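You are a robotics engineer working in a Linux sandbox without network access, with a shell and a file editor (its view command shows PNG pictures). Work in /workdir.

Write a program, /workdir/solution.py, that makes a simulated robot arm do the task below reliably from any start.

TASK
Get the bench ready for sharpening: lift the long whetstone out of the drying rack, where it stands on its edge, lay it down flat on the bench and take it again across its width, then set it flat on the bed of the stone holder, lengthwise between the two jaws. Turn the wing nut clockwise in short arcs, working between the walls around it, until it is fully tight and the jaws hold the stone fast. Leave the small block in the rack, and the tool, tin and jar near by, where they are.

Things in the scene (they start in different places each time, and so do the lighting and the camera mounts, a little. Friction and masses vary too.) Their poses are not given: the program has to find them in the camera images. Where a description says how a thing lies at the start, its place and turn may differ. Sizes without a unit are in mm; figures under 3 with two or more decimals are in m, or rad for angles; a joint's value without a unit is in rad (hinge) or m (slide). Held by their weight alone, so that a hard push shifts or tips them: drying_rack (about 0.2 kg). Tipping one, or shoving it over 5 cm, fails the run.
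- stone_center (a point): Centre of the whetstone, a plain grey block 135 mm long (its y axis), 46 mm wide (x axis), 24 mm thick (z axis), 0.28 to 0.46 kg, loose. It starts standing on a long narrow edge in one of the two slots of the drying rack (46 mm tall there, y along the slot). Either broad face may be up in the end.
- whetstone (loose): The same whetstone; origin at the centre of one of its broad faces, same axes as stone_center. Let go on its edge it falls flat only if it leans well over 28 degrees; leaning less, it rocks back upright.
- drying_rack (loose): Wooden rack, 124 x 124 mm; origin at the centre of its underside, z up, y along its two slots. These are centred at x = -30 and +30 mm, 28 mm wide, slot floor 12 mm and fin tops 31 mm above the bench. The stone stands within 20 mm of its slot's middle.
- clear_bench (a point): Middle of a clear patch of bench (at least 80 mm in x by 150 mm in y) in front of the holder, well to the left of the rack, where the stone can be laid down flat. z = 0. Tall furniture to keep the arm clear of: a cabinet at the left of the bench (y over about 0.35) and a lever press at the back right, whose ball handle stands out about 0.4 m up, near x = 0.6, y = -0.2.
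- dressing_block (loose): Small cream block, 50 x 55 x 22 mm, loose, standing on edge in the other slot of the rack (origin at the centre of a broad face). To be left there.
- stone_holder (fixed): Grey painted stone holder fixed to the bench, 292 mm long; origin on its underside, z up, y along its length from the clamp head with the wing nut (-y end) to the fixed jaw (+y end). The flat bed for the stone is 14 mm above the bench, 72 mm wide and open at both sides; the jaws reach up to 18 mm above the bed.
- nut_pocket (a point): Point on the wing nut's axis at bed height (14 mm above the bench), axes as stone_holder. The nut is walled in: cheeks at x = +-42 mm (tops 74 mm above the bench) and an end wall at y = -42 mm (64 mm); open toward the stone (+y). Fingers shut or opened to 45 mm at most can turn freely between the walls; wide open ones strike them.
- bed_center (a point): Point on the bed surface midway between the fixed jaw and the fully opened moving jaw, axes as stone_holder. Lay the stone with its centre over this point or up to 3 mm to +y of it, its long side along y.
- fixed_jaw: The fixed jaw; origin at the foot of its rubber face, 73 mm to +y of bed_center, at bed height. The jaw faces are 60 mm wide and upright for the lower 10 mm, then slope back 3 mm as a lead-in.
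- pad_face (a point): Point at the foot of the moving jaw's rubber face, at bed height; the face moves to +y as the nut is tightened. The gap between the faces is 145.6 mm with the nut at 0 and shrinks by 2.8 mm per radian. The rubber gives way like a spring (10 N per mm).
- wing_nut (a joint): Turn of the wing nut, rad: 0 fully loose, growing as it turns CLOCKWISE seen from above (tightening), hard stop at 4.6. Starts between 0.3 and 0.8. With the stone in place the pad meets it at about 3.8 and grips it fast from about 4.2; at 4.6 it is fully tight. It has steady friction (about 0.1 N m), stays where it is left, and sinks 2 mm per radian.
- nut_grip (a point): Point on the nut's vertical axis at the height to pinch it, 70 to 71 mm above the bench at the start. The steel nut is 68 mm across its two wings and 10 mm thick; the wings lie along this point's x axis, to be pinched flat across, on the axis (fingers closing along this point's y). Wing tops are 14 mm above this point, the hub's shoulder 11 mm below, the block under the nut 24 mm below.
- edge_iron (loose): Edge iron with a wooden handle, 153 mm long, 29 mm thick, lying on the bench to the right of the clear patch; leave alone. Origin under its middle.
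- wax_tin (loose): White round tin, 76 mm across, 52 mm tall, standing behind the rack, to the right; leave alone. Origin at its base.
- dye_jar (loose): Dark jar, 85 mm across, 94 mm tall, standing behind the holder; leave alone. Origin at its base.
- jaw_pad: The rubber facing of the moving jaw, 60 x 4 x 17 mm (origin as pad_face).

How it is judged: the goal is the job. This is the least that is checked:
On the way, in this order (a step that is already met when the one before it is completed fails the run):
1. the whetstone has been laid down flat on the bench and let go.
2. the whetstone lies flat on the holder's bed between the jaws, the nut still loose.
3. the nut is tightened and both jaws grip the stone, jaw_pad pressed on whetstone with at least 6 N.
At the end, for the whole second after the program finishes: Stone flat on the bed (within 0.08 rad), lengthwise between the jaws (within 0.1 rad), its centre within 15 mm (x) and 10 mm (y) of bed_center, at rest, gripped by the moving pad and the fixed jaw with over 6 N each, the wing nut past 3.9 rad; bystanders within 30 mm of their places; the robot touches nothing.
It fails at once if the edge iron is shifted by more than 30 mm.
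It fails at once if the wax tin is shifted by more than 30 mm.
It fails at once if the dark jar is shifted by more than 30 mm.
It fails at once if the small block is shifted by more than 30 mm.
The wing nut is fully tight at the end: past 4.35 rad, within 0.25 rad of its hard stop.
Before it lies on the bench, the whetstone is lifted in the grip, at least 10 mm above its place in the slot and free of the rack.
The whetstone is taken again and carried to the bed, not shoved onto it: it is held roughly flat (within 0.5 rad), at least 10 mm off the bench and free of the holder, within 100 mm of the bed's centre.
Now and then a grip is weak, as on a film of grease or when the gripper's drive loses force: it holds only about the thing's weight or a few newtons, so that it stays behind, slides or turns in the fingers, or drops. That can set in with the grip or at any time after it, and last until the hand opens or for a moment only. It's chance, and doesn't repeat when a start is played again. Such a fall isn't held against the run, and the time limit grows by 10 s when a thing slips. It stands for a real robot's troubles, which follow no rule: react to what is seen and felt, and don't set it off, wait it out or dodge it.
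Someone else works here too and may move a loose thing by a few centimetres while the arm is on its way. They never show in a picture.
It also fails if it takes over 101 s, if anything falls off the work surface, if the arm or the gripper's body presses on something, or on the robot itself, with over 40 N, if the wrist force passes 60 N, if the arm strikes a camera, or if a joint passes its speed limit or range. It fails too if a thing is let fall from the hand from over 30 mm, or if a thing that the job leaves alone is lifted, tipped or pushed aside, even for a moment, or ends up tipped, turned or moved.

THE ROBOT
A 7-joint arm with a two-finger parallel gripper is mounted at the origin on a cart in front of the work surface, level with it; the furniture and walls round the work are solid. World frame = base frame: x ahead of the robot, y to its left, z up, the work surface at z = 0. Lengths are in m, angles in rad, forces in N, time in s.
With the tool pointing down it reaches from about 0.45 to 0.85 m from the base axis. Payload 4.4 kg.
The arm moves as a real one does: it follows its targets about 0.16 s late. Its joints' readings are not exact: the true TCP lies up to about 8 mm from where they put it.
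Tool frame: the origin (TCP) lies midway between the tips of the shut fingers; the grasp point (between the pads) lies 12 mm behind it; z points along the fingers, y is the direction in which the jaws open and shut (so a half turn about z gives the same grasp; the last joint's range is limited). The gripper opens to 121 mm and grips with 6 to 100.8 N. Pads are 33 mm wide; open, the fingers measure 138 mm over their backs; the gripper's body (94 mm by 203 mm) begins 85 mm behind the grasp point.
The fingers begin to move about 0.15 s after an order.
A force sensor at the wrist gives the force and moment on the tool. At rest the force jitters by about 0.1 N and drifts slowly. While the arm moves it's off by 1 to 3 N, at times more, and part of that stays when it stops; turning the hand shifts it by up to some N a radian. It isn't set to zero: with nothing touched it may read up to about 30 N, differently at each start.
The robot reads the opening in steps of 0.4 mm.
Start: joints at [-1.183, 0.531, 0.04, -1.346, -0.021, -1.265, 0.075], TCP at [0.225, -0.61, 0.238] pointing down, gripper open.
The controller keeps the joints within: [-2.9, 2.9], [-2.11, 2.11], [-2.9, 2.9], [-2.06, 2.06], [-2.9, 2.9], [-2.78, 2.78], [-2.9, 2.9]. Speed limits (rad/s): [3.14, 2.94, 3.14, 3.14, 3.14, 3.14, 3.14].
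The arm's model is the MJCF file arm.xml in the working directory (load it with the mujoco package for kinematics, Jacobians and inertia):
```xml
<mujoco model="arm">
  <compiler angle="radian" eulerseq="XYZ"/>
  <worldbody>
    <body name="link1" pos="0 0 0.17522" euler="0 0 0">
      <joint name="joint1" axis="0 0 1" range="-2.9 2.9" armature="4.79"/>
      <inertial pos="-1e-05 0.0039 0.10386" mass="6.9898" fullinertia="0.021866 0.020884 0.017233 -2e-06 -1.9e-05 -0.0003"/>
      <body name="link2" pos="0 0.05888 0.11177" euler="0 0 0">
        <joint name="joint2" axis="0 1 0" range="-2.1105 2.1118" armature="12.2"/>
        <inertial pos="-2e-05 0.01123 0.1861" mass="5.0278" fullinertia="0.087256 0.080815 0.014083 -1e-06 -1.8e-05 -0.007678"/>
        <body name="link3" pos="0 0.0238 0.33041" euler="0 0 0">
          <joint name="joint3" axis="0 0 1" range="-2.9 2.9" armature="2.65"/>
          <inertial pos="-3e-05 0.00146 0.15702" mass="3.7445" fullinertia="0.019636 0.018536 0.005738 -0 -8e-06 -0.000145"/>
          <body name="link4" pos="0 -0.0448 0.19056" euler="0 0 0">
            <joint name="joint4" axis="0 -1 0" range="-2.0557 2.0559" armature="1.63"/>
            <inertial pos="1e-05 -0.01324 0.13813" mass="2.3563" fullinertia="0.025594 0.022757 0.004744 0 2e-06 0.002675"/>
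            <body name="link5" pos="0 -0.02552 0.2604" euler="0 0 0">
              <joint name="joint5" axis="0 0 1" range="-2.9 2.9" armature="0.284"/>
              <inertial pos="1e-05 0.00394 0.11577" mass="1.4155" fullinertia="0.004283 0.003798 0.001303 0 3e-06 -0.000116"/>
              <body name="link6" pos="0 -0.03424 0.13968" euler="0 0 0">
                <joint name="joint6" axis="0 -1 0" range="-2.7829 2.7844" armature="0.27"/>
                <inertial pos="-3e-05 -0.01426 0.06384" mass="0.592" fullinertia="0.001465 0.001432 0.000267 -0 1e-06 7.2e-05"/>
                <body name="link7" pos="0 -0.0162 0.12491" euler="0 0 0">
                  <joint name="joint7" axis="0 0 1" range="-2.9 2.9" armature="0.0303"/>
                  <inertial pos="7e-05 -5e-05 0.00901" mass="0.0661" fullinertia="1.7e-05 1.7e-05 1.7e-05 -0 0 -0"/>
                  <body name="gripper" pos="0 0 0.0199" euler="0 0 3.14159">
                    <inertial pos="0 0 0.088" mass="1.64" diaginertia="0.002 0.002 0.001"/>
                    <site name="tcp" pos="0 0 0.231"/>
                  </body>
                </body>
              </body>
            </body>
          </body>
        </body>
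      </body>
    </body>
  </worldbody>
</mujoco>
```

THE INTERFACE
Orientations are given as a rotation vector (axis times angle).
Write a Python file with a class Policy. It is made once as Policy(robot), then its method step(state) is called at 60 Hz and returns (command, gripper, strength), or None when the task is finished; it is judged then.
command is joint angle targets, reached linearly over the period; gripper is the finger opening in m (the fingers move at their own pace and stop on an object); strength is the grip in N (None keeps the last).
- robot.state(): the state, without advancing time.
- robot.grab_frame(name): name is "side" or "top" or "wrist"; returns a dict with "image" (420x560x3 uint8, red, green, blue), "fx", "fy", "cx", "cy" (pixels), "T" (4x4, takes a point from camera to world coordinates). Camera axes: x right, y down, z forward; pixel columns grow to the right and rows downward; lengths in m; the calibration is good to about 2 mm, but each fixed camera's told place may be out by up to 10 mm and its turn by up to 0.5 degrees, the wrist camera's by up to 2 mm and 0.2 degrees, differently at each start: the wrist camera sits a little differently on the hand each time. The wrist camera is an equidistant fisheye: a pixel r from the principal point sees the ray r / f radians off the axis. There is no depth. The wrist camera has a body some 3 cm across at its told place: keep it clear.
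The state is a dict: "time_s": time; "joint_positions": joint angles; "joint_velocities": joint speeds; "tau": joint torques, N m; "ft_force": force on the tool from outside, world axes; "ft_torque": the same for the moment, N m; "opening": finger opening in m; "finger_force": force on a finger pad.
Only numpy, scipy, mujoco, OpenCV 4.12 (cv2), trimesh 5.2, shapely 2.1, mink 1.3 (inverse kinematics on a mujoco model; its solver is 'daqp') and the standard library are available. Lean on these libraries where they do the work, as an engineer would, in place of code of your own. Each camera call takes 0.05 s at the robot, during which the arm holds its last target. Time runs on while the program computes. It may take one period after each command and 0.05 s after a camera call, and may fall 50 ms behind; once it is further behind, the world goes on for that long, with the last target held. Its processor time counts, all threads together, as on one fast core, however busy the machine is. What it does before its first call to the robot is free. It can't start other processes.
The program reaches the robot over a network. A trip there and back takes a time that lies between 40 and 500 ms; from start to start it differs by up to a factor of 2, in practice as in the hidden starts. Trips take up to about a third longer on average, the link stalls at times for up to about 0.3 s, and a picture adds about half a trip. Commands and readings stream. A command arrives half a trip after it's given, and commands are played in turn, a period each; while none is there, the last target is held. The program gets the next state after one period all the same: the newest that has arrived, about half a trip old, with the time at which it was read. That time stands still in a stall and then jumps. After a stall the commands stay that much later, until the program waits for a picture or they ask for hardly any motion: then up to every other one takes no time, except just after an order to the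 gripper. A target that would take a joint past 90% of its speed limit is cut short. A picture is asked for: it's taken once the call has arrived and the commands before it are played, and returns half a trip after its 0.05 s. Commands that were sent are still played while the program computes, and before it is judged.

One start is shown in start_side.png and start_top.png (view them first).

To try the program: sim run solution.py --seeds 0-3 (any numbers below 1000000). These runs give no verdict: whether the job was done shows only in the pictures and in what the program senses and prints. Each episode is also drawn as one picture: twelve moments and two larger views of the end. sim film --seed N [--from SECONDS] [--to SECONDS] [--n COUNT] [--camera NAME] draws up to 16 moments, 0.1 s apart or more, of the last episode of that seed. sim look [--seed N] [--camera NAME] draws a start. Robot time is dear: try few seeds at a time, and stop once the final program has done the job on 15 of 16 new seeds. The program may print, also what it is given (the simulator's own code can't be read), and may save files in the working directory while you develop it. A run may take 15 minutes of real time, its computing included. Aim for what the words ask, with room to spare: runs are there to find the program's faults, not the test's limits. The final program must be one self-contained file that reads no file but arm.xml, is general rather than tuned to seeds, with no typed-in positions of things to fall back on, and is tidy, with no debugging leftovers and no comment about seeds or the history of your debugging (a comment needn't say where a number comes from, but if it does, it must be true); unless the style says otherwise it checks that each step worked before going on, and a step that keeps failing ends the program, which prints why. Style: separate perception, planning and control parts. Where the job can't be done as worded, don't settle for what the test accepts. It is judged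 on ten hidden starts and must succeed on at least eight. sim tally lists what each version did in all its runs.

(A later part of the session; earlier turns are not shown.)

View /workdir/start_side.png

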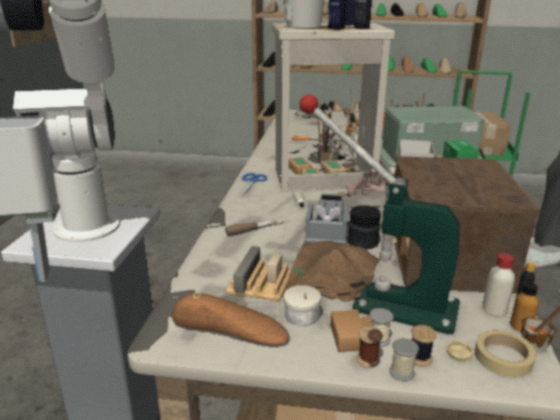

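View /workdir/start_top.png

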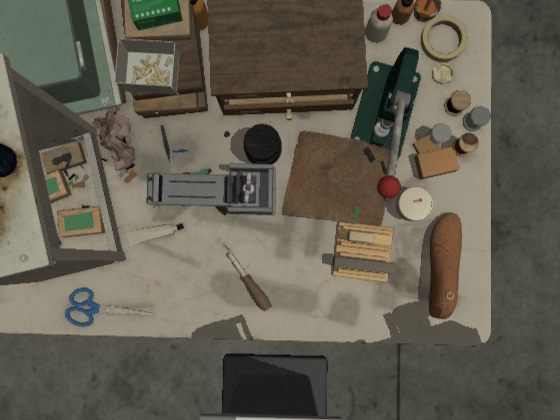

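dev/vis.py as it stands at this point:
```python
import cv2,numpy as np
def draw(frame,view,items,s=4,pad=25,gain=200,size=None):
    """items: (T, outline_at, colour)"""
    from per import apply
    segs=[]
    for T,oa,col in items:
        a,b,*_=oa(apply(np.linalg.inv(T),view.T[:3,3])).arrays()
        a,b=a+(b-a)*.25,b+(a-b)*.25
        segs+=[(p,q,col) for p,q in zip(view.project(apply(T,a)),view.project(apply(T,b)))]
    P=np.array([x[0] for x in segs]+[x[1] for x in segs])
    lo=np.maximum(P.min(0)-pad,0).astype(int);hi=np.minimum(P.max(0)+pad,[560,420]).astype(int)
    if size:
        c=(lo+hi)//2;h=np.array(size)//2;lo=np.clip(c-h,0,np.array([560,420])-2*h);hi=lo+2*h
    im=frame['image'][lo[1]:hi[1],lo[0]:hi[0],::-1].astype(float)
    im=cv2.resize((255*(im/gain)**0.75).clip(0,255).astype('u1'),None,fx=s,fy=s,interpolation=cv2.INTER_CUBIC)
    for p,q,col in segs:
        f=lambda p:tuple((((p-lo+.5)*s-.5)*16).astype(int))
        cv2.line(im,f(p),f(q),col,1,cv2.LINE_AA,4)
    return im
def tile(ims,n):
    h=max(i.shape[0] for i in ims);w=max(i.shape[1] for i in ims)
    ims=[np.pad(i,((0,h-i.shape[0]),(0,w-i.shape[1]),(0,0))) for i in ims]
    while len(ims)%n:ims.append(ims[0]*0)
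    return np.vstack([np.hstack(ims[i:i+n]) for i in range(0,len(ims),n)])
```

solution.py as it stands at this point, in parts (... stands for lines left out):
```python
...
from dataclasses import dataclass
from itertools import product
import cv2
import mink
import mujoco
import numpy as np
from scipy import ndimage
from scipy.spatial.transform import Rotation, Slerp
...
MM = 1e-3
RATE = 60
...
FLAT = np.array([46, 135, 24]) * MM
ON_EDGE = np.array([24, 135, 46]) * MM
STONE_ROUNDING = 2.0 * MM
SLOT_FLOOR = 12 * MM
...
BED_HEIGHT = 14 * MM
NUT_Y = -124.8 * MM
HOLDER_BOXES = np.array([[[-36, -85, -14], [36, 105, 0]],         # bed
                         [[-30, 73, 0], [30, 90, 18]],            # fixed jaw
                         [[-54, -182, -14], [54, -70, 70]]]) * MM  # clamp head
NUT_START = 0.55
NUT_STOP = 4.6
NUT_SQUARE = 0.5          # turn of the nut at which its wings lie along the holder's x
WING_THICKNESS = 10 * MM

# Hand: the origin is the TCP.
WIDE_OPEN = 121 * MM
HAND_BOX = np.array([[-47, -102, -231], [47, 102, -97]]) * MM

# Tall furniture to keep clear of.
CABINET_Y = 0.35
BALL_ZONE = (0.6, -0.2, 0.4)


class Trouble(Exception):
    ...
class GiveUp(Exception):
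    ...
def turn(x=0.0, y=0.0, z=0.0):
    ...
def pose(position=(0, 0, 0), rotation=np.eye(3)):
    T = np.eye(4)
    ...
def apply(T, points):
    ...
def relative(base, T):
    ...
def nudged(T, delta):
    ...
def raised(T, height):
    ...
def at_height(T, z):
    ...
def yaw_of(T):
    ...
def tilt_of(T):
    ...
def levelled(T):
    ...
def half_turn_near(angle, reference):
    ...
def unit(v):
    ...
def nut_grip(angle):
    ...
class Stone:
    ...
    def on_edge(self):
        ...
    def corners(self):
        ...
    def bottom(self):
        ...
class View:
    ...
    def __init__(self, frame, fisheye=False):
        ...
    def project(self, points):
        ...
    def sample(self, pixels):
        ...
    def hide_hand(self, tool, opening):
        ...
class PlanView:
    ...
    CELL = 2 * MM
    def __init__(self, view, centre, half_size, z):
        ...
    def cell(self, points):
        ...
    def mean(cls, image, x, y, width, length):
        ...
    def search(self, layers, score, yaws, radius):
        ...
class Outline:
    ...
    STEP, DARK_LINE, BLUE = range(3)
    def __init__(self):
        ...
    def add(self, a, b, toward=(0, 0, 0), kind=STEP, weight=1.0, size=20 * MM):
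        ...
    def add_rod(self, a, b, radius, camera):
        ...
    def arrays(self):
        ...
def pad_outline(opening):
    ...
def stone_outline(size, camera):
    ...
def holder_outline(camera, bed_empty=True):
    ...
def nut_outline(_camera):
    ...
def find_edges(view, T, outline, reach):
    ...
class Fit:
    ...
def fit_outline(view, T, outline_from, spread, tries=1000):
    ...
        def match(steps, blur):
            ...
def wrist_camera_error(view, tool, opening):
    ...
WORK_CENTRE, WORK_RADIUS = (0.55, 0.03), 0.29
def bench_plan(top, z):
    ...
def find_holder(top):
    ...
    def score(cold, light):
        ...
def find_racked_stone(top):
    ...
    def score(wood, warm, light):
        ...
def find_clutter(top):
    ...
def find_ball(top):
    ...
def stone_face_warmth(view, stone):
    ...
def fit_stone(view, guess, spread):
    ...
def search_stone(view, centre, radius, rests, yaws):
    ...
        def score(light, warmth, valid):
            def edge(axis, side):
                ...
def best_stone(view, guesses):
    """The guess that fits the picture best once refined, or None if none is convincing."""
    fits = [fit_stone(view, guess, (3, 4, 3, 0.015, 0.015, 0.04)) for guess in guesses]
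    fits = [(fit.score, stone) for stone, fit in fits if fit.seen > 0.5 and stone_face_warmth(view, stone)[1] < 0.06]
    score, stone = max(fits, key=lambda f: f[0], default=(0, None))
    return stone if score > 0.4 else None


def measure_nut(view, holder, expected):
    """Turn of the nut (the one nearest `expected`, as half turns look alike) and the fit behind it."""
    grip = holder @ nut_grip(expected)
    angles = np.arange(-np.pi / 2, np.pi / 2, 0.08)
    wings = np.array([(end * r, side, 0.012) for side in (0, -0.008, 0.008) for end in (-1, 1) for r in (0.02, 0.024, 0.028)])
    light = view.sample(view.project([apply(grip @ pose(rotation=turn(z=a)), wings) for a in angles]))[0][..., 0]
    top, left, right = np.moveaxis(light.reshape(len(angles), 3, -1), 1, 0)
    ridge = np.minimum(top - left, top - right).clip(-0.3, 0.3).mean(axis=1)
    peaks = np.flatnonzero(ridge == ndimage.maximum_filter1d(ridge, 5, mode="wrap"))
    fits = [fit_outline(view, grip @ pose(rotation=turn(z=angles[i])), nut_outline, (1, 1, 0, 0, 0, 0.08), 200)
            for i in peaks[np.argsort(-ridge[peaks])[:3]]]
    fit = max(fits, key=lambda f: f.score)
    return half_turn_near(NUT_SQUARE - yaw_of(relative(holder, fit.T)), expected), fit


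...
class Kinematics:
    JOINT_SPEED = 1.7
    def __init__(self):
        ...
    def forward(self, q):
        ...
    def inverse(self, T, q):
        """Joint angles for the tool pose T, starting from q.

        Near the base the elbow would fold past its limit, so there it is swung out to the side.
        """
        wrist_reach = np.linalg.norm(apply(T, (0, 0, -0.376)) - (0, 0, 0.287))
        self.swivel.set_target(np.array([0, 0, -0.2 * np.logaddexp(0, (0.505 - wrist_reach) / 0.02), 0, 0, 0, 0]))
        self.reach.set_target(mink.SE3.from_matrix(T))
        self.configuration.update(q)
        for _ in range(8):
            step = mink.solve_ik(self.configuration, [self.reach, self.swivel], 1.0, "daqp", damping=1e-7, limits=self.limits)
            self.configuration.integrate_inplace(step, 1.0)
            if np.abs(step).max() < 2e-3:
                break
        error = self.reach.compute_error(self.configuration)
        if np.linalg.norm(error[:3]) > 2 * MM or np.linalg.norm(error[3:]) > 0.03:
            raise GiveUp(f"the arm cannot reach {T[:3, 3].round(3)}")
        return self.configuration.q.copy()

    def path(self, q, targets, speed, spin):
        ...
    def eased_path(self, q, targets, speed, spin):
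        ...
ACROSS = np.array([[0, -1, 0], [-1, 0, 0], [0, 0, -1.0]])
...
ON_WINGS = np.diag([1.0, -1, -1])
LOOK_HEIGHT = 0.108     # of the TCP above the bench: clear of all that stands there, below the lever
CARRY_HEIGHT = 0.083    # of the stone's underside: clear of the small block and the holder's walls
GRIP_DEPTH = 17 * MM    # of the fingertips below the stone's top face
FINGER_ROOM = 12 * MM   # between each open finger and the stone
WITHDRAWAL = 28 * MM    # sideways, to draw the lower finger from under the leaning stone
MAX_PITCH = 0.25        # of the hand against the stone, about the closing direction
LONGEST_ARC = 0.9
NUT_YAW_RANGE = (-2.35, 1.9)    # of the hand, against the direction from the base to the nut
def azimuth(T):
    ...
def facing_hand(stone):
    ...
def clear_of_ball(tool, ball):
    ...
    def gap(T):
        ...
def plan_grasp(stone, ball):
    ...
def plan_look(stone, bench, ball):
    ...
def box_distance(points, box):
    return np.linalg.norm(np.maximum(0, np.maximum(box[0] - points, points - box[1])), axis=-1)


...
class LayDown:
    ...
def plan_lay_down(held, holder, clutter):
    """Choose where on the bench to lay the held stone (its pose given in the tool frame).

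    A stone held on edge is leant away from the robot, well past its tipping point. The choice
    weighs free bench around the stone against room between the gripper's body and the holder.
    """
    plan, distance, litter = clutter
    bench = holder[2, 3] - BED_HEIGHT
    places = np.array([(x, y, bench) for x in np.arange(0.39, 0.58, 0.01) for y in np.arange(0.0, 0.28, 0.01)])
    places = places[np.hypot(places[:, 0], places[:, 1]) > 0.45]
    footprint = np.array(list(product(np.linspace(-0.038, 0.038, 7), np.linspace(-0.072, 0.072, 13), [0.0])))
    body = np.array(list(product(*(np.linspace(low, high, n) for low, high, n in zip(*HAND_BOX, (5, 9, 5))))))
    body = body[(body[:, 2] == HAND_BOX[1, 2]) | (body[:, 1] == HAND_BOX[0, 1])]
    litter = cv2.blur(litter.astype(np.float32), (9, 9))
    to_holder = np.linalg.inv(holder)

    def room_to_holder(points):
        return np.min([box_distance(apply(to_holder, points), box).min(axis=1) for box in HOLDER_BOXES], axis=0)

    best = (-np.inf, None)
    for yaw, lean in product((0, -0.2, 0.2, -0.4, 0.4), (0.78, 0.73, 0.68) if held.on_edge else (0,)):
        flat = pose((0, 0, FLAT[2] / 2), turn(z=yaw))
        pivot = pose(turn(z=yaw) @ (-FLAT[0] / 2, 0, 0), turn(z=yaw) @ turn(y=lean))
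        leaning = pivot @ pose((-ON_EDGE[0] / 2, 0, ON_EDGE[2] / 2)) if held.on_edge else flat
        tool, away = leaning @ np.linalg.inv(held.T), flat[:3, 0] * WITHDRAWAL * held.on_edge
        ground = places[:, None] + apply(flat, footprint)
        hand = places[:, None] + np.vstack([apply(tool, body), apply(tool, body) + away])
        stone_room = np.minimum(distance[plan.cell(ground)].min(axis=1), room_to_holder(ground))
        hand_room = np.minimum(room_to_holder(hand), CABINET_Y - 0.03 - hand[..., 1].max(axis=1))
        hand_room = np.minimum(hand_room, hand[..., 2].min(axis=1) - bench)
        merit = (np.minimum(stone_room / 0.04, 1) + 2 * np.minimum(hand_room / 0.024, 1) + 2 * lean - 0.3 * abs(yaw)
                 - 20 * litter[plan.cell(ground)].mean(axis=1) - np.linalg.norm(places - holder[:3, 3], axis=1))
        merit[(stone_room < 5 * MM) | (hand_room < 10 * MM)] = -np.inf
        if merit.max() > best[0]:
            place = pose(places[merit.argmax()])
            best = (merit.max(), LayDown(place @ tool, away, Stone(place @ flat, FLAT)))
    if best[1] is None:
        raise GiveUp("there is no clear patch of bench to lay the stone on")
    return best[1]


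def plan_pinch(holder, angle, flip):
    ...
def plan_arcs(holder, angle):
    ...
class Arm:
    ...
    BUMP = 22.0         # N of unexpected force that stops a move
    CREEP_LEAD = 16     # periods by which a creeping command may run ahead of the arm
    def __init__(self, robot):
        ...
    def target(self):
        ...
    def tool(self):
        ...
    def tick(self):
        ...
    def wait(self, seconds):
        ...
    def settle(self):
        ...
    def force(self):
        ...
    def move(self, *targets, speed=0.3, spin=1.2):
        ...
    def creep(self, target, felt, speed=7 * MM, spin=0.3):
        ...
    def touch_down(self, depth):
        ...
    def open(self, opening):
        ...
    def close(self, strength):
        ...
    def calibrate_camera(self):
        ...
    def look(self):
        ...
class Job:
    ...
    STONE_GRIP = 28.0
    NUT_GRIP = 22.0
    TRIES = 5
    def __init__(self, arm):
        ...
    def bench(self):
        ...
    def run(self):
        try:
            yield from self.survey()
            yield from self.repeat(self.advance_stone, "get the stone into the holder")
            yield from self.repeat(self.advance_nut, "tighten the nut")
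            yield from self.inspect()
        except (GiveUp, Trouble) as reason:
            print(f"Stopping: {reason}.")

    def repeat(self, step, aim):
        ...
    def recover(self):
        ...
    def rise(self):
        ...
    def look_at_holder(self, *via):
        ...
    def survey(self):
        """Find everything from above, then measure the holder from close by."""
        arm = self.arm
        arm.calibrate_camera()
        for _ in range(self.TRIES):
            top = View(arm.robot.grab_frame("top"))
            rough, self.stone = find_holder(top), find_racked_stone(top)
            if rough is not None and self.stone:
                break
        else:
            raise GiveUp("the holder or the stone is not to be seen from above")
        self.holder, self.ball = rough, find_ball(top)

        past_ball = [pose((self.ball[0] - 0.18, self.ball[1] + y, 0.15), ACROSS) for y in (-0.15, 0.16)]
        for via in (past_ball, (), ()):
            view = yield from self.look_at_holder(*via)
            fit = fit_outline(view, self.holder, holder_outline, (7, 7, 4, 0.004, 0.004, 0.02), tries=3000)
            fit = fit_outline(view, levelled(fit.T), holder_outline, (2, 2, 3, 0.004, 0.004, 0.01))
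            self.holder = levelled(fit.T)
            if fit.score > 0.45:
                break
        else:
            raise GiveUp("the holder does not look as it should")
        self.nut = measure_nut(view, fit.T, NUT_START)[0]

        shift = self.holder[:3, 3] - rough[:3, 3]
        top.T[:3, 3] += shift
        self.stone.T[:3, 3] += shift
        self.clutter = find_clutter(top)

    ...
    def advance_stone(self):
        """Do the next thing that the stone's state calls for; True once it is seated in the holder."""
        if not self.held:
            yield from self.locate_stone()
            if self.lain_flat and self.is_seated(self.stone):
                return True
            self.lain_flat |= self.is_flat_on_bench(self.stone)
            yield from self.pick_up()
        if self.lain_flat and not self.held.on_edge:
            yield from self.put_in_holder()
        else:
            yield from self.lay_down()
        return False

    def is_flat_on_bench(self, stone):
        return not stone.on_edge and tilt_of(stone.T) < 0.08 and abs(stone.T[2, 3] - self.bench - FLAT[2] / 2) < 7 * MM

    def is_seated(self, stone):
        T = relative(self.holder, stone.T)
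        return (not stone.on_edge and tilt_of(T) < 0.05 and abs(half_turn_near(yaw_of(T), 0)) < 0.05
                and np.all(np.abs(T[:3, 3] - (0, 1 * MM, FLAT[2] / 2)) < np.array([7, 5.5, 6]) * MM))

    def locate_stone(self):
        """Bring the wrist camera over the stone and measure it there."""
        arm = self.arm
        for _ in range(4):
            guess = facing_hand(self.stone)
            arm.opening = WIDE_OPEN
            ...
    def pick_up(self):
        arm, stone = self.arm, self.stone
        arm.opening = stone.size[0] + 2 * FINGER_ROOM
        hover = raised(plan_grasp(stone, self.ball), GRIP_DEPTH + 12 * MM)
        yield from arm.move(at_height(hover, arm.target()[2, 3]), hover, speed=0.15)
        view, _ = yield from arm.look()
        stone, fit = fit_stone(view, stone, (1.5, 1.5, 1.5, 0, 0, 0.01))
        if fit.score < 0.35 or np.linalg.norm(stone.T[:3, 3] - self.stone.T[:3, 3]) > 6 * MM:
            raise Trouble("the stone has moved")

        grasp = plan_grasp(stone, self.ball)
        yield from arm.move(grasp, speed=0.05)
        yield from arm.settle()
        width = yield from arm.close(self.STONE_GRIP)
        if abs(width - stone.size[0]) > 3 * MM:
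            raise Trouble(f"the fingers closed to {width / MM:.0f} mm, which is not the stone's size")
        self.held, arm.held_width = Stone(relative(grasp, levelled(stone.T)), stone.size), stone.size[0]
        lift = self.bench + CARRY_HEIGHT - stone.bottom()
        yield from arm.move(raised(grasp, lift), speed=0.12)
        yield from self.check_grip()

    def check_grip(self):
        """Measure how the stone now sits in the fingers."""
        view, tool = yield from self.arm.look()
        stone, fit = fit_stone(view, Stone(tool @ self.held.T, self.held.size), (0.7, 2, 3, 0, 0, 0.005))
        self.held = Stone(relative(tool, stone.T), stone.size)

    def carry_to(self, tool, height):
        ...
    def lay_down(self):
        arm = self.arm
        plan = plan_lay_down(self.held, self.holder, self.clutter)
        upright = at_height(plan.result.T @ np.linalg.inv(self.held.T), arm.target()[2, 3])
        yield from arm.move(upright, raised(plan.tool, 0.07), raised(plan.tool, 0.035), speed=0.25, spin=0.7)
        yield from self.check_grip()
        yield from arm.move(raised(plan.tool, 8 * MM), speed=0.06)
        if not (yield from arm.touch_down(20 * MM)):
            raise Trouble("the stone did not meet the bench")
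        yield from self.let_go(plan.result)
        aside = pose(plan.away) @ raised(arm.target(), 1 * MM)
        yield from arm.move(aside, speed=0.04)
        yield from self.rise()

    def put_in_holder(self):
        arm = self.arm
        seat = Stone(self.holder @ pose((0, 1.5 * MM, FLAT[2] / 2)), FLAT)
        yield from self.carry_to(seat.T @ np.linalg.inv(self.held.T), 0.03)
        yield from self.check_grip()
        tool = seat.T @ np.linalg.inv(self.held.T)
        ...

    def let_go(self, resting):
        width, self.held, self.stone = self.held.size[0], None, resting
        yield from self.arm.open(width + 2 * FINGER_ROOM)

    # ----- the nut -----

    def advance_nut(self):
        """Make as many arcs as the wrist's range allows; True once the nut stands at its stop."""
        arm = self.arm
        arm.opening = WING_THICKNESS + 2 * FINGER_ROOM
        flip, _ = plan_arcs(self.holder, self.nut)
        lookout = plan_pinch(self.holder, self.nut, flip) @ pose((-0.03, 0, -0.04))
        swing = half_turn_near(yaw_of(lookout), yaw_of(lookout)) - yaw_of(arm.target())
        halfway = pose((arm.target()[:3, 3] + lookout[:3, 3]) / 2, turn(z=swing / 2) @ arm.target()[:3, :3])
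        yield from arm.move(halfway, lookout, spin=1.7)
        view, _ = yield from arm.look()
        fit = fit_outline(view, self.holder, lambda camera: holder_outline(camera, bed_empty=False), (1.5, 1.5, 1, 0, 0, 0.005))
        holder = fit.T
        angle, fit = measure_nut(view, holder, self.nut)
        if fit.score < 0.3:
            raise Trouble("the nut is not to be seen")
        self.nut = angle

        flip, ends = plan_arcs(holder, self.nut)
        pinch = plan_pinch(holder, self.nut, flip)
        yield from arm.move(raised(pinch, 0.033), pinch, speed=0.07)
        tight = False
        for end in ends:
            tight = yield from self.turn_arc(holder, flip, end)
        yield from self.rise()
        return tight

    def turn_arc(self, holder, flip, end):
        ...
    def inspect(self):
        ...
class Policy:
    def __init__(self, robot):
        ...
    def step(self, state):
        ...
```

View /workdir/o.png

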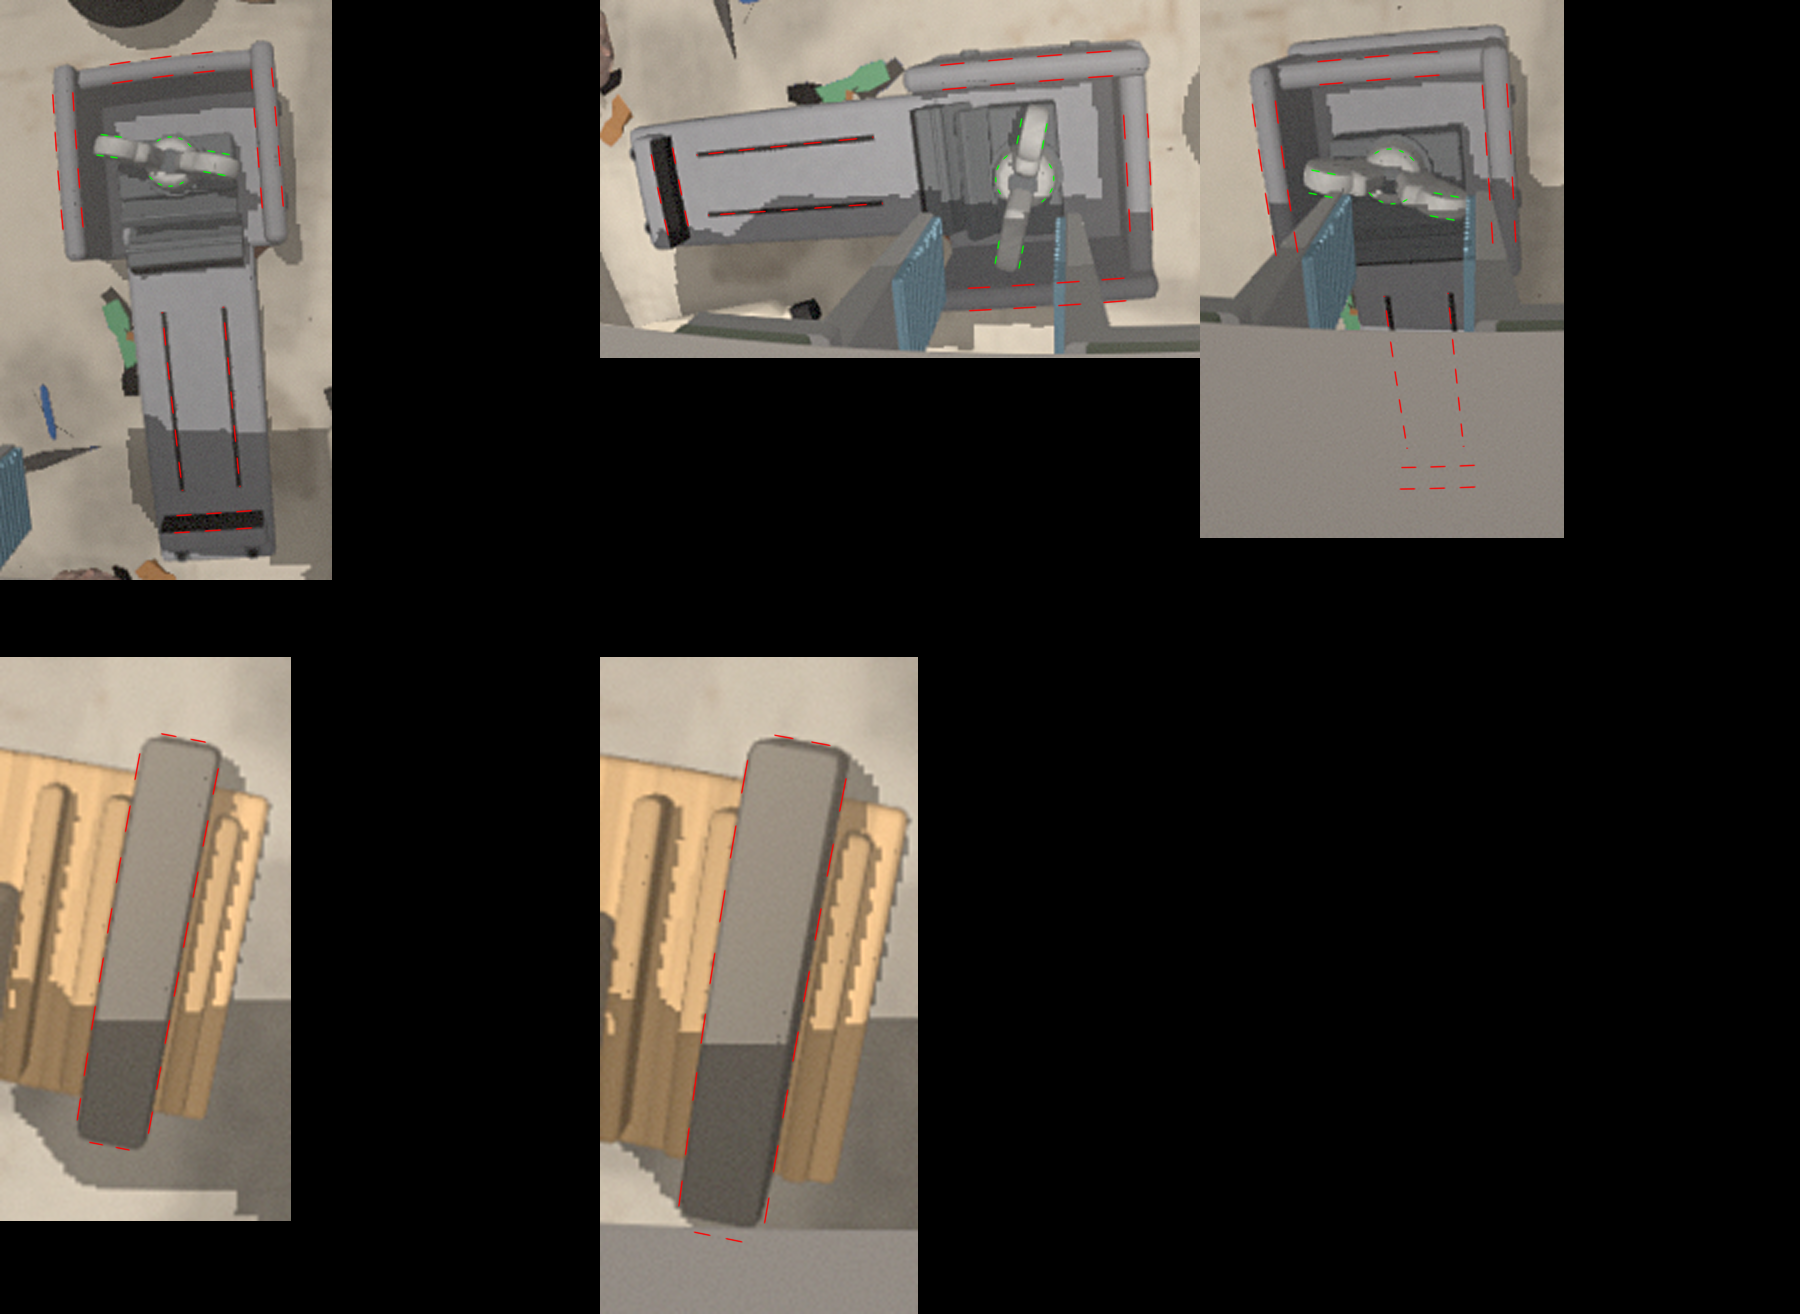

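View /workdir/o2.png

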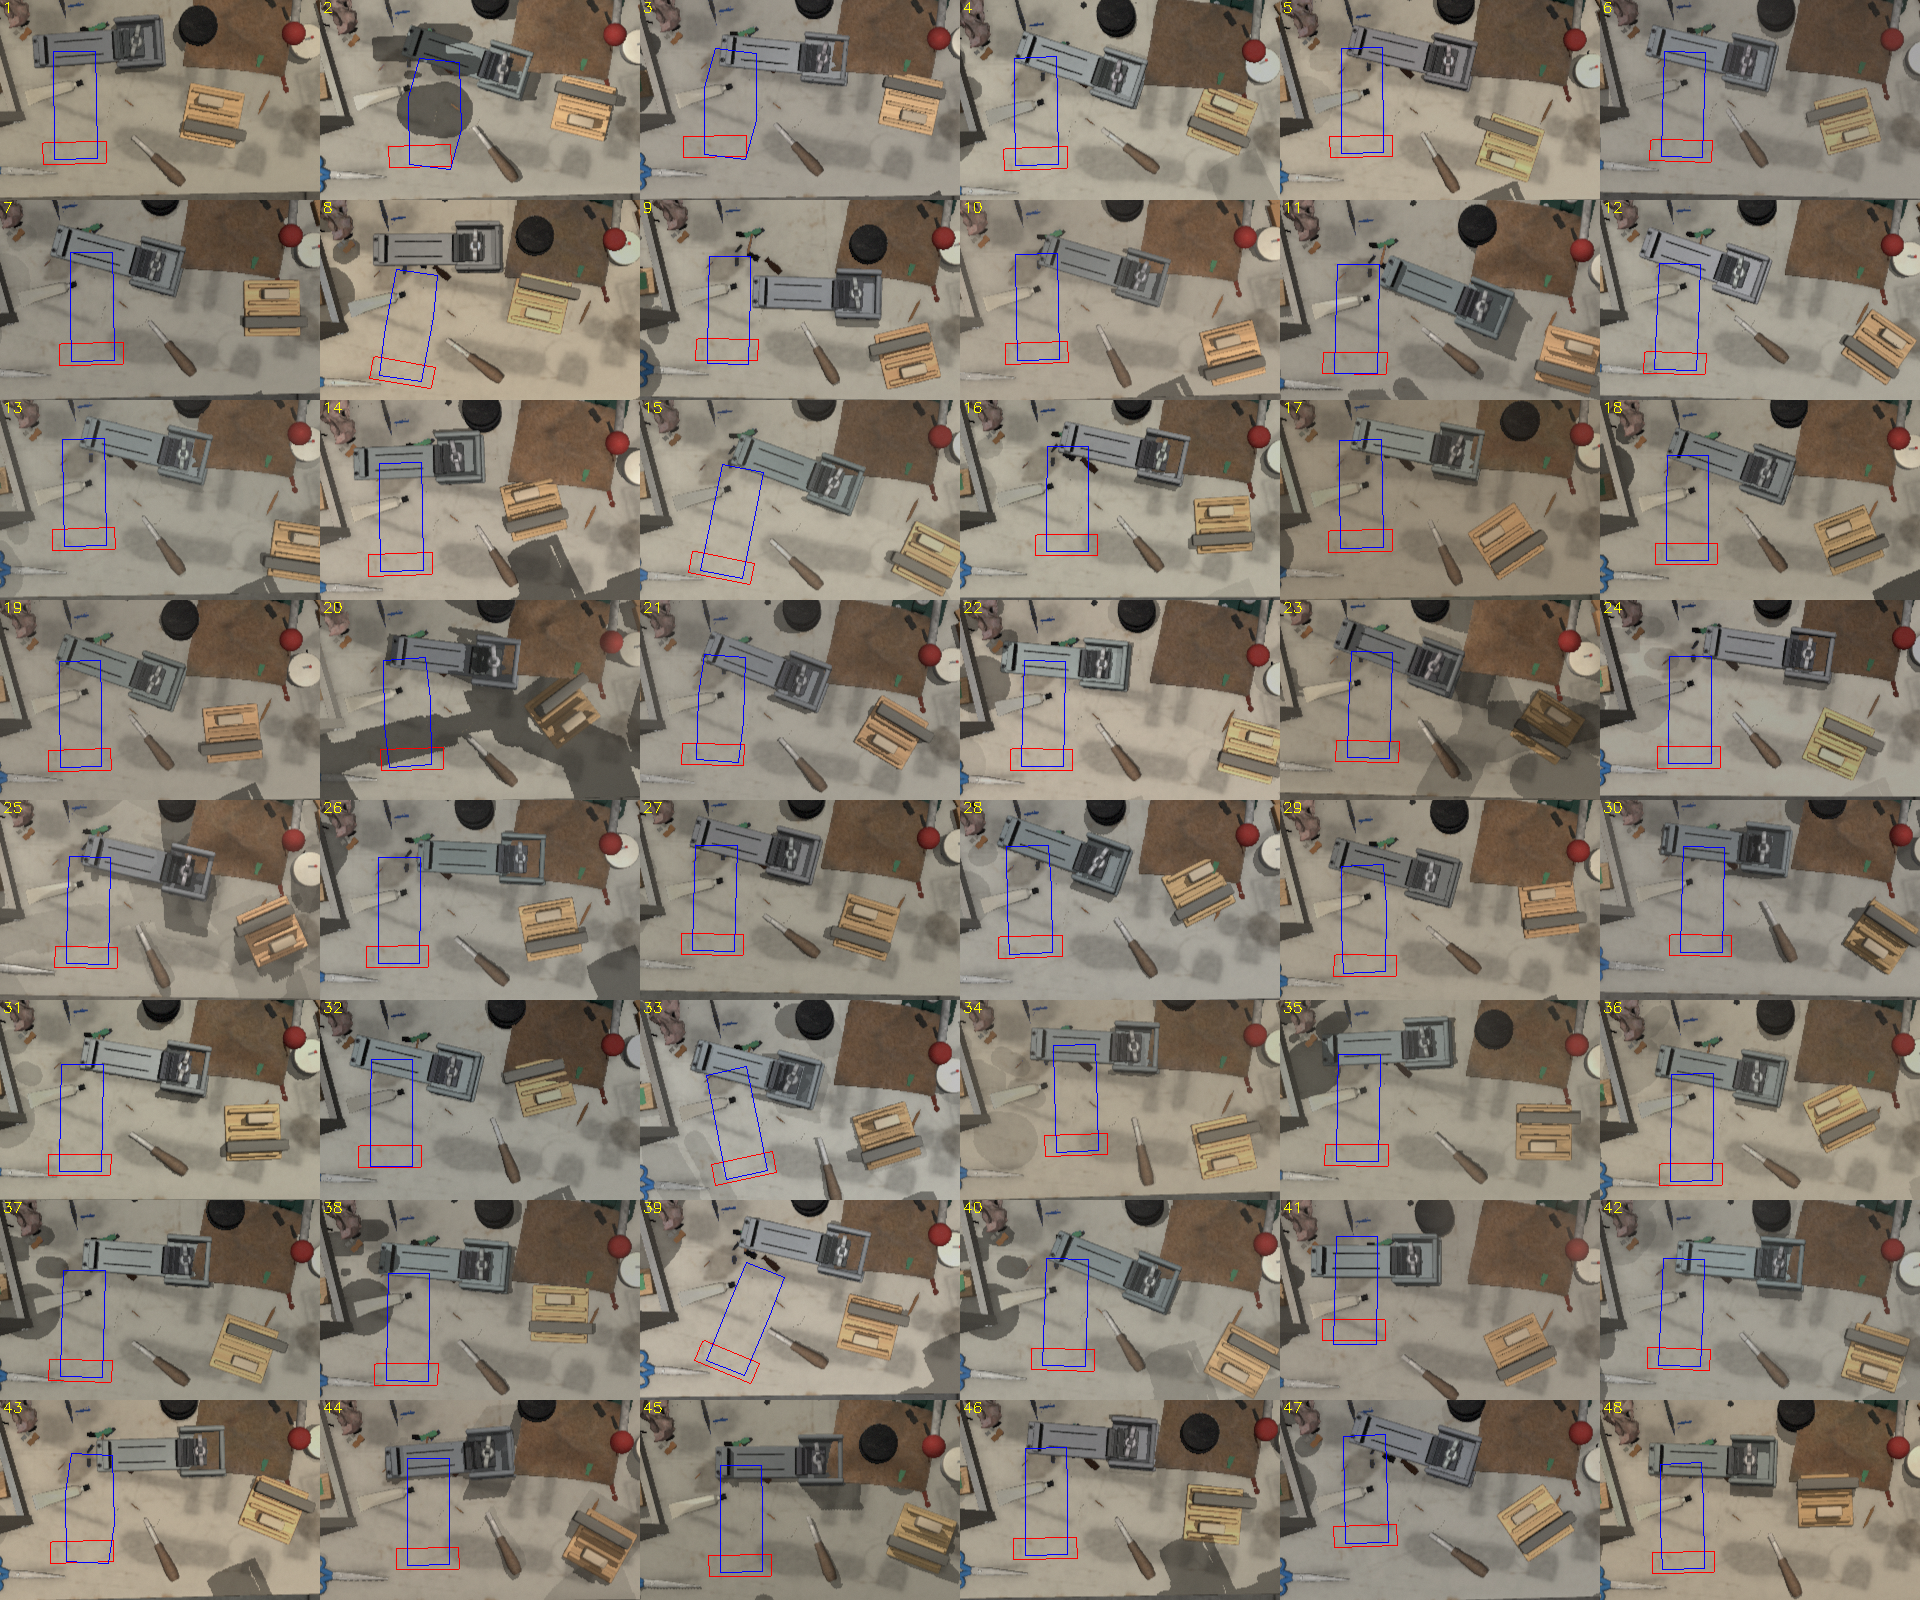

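```bash
cd /workdir; python - <<'E'
s=open('solution.py').read()
s=s.replace('''    return np.linalg.norm(np.maximum(0, np.maximum(box[0] - points, points - box[1])), axis=-1)''','''    outside = points - points.clip(*box)
    return np.sqrt(np.einsum("...i,...i", outside, outside))''')
s=s.replace('''    footprint = np.array(list(product(np.linspace(-0.038, 0.038, 7), np.linspace(-0.072, 0.072, 13), [0.0])))
    body = np.array(list(product(*(np.linspace(low, high, n) for low, high, n in zip(*HAND_BOX, (5, 9, 5))))))
    body = body[(body[:, 2] == HAND_BOX[1, 2]) | (body[:, 1] == HAND_BOX[0, 1])]
''','''    footprint = np.array(list(product(np.linspace(-0.038, 0.038, 5), np.linspace(-0.072, 0.072, 9), [0.0])))
    body = np.array([(x, y, z) for x in np.linspace(-47, 47, 5)
                     for y, z in ((-42, -97), (-72, -97), (-102, -97), (-102, -125), (-102, -155), (-102, -190))]) * MM
''')
s=s.replace('''        hand_room = np.minimum(room_to_holder(hand), CABINET_Y - 0.03 - hand[..., 1].max(axis=1))
        hand_room = np.minimum(hand_room, hand[..., 2].min(axis=1) - bench)
''','''        hand_room = np.minimum(room_to_holder(hand), hand[..., 2].min(axis=1) - bench)
        by_cabinet = places[:, 1] + apply(tool, WRIST)[1] + WRIST_HOUSING > CABINET_Y
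''')
s=s.replace("(hand_room < 10 * MM)] =","(hand_room < 10 * MM) | by_cabinet] =")
s=s.replace("HAND_BOX = np.array([[-47, -102, -231], [47, 102, -97]]) * MM\n","WRIST = (0, 0, -0.376)    # centre of the sixth joint\nWRIST_HOUSING = 0.12      # how far that joint sticks out to the arm's left\n")
s=s.replace("apply(T, (0, 0, -0.376))","apply(T, WRIST)")
s=s.replace("np.arange(0.0, 0.28, 0.01)","np.arange(0.05, 0.28, 0.01)").replace("np.arange(0.39, 0.58, 0.01)","np.arange(0.39, 0.54, 0.01)")
s=s.replace("swing = half_turn_near(yaw_of(lookout), yaw_of(lookout)) - yaw_of(arm.target())","swing = yaw_of(lookout) - yaw_of(arm.target())")
s=s.replace("stone, fit = fit_stone(view, stone, (1.5, 1.5, 1.5, 0, 0, 0.01))","stone, fit = fit_stone(view, stone, (1.5, 1.5, 0, 0, 0, 0.01))")
s=s.replace('''        self.held = Stone(relative(tool, stone.T), stone.size)
''','''        self.seen = Stone(relative(tool, stone.T), stone.size)
''')
s=s.replace("raised(plan.tool, 8 * MM), speed=0.06","raised(plan.tool, 12 * MM), speed=0.06").replace("arm.touch_down(20 * MM)","arm.touch_down(25 * MM)")
open('solution.py','w').write(s)
E
cat > dev/suffix.py <<'E'


# ---- development logging ----
import pickle as _pk, time as _tm, sys as _sys, os as _os
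np.set_printoptions(precision=1, suppress=True, linewidth=170)
_L = dict(frames=[], log=[], fits=[], ev=[])
_now = [0.0]
_View = View.__init__
def _vi(self, frame, fisheye=False):
    _View(self, frame, fisheye); self.idx = len(_L['frames']); _L['frames'].append(dict(frame, fisheye=fisheye, t=_now[0]))
View.__init__ = _vi
_hh = View.hide_hand
def _h(self, tool, opening):
    _hh(self, tool, opening); _L['frames'][self.idx].update(tool=tool, opening=opening, Tc=self.T.copy())
View.hide_hand = _h
_fo = fit_outline
def fit_outline(view, T, o, spread, tries=1000):
    f = _fo(view, T, o, spread, tries)
    a, b = o(relative(f.T, view.T)[:3, 3]).arrays()[:2]
    g = _sys._getframe(1); names = []
    while g and len(names) < 4: names.append(g.f_code.co_name); g = g.f_back
    _L['fits'].append(dict(idx=view.idx, T0=T, T=f.T, score=f.score, seen=f.seen, by=names, a=view.project(apply(f.T, a)), b=view.project(apply(f.T, b))))
    return f
def _wrap(cls, name):
    fn = getattr(cls, name)
    def w(self, *a, **k):
        t = _now[0]; _L['ev'].append((t, name, 'start', None))
        r = yield from fn(self, *a, **k)
        _L['ev'].append((_now[0], name, 'end', r if isinstance(r, (bool, float, np.bool_)) else None))
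        return r
    setattr(cls, name, w)
for _n in ('survey','locate_stone','pick_up','check_grip','lay_down','put_in_holder','advance_nut','turn_arc','inspect','recover'):
    if hasattr(Job, _n): _wrap(Job, _n)
for _n in ('creep','close'): _wrap(Arm, _n)
_P = Policy
class Policy(_P):
    def save(self):
        if not hasattr(self, 'fn'):
            self.fn = '/workdir/data/run_%d_%d.pkl' % (_tm.time() * 1000 % 1e9, _os.getpid()); print('log', self.fn)
        _L['err'] = self.arm.camera_error
        _pk.dump(_L, open(self.fn, 'wb'))
    def step(self, state):
        _now[0] = state['time_s']
        try: r = _P.step(self, state)
        except Exception:
            self.save(); raise
        if r is not None: _L['log'].append((state, r[0].copy(), r[1], r[2]))
        if r is None or len(_L['log']) % 600 == 0: self.save()
        return r
E
cat > dev/go.sh <<'E'
#!/bin/bash
cd /workdir; cat solution.py dev/suffix.py $2 > dev/dbg.py; sim run dev/dbg.py --seeds $1 | tee data/last.txt
python - <<'P'
import re,os
seed=None
for l in open('/workdir/data/last.txt'):
    m=re.match(r'seed (\d+):',l)
    if m:seed=m[1]
    m=re.search(r'log (/workdir\S+)',l)
    if m:
        n=0
        while os.path.exists(f'/workdir/data/s{seed}_{n}.pkl'):n+=1
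        os.rename(m[1],f'/workdir/data/s{seed}_{n}.pkl');print('->',f's{seed}_{n}')
P
E
chmod +x dev/go.sh
cat > dev/rep.py <<'E'
import pickle,sys;sys.path[:0]=['.','dev']
from solution import *;from vis import tile
np.set_printoptions(precision=1,suppress=True,linewidth=170)
K=Kinematics();ims=[]
for name in sys.argv[1:]:
    L=pickle.load(open(f'data/{name}.pkl','rb'));print('==',name,'cam err',L['err']*1e3)
    t=np.array([l[0]['time_s'] for l in L['log']]);rows=[]
    for tt,n,k,r in L['ev']:
        if k=='start' and n in('creep','close','check_grip'):continue
        if k=='end' and n not in('creep','close'):continue
        i=min(np.searchsorted(t,tt),len(t)-1);st=L['log'][i][0];T=K.forward(st['joint_positions'])
        j=np.searchsorted(t,tt+.5);F=np.array([l[0]['ft_force'] for l in L['log'][max(0,i-30):j]]);F0=np.array(L['log'][max(0,i-60)][0]['ft_force'])
        rows.append((tt,f"{n} {'' if r is None else r} tcp {T[:3,3]*1e3} yaw {yaw_of(T):.3f}"+(f" dF {F[np.linalg.norm(F-F0,axis=1).argmax()]-F0}" if k=='end' else '')))
    for i,f in enumerate(L['frames']):
        fs=[x for x in L['fits'] if x['idx']==i]
        if not f['fisheye'] or not fs:continue
        groups={}
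        for x in fs:
            key='nut' if 'measure_nut' in x['by'] else 'stone' if 'fit_stone' in x['by'] else x['by'][0]
            if key not in groups or x['score']>groups[key]['score'] or key not in('nut','stone'):groups[key]=x
        P=np.vstack([np.vstack([x['a'],x['b']]) for x in groups.values()]);c=(P.min(0)+np.minimum(P.max(0),[560,290]))/2
        lo=np.clip(c-[90,135],0,[380,150]).astype(int);s=2
        im=f['image'][lo[1]:lo[1]+270,lo[0]:lo[0]+180,::-1].astype(float);im=cv2.resize((255*(im/200)**.75).clip(0,255).astype('u1'),None,fx=s,fy=s,interpolation=cv2.INTER_CUBIC)
        for key,x in groups.items():
            d=relative(x['T0'],x['T'])
            rows.append((f['t'],f"   [{i}] {key} {x['by'][1:3] if key=='stone' else ''} sc {x['score']:.2f} seen {x['seen']:.2f} pos {x['T'][:3,3]*1e3} yaw {yaw_of(x['T']):.3f} d {d[:3,3]*1e3} mrad {Rotation.from_matrix(d[:3,:3]).as_rotvec()*1e3}"))
            for p,q in zip(x['a'],x['b']):
                g=lambda p:tuple((((p-lo+.5)*s-.5)*16).astype(int));cv2.line(im,g(p*.75+q*.25),g(q*.75+p*.25),(0,0,255),1,cv2.LINE_AA,4)
        cv2.putText(im,f"{name}[{i}] {f['t']:.1f}",(2,14),0,.5,(0,255,255))
        if i>0:ims.append(im)
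    for r in sorted(rows,key=lambda r:r[0]):print(f'{r[0]:6.2f}',r[1])
cv2.imwrite('o.png',tile(ims,5))
E
dev/go.sh 1; python dev/rep.py s1_0
```

```text
seed 1: stopped at 12.02 s: the arm or the gripper's body pressed on something with over 40 N (arm wrist1 on cubby_c2) (12.02 s, 0.47 s of it while the program computed)
  peaks (forces smoothed over 0.04 s; joint_speed as a share of its limit): {'wrist_N': 10.0, 'joint_speed': 0.4}
  printed:
    log /workdir/data/run_217090882_2027.pkl
seed 1 drawn, picture: /workdir/pics/film_3_1.png
1 run
-> s1_0
== s1_0 cam err [-0.7 -1.7 -1.3]
  0.00 survey  tcp [ 225.3 -609.7  238. ] yaw -1.217
  0.00    [0] wrist_camera_error  sc 0.82 seen 1.00 pos [ 226.6 -608.5  239.4] yaw -1.217 d [-0.7 -1.7 -1.3] mrad [-0.  0. -0.]
  3.52    [2] survey  sc 0.78 seen 1.00 pos [645.3 219.4  15.2] yaw 0.075 d [-0. -0.  0.] mrad [-7.3  0.2  0.2]
  3.52    [2] nut  sc 0.48 seen 1.00 pos [654.7  95.7  72.6] yaw -0.232 d [-0.   0.3  0. ] mrad [ 0.   0.  34.1]
  3.75 locate_stone  tcp [660.8 226.  149.1] yaw -1.508
  5.17    [3] stone ['best_stone', 'locate_stone'] sc 0.82 seen 1.00 pos [463.7 -71.7  32.1] yaw -0.198 d [ 0.8  0.7 -4.1] mrad [ -7.1   0.2 -17.5]
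  5.39 pick_up  tcp [487.2 -39.2 109.3] yaw -1.809
  6.47    [4] stone ['pick_up', 'w'] sc 0.58 seen 0.70 pos [462.4 -70.4  32.1] yaw -0.199 d [-1.5  1.  -0. ] mrad [-0.  -0.  -1.2]
  8.50 close 0.023854999999999998 tcp [462.6 -70.5  38.2] yaw -1.770 dF [-0.6  0.1 -6.9]
  9.68    [5] stone ['check_grip', 'w'] sc 0.73 seen 0.31 pos [462.4 -70.3 104.9] yaw -0.199 d [ 0.1  0.3 -2.4] mrad [0.  0.  0.4]
  9.89 lay_down  tcp [462.1 -70.5 113.3] yaw -1.770
```

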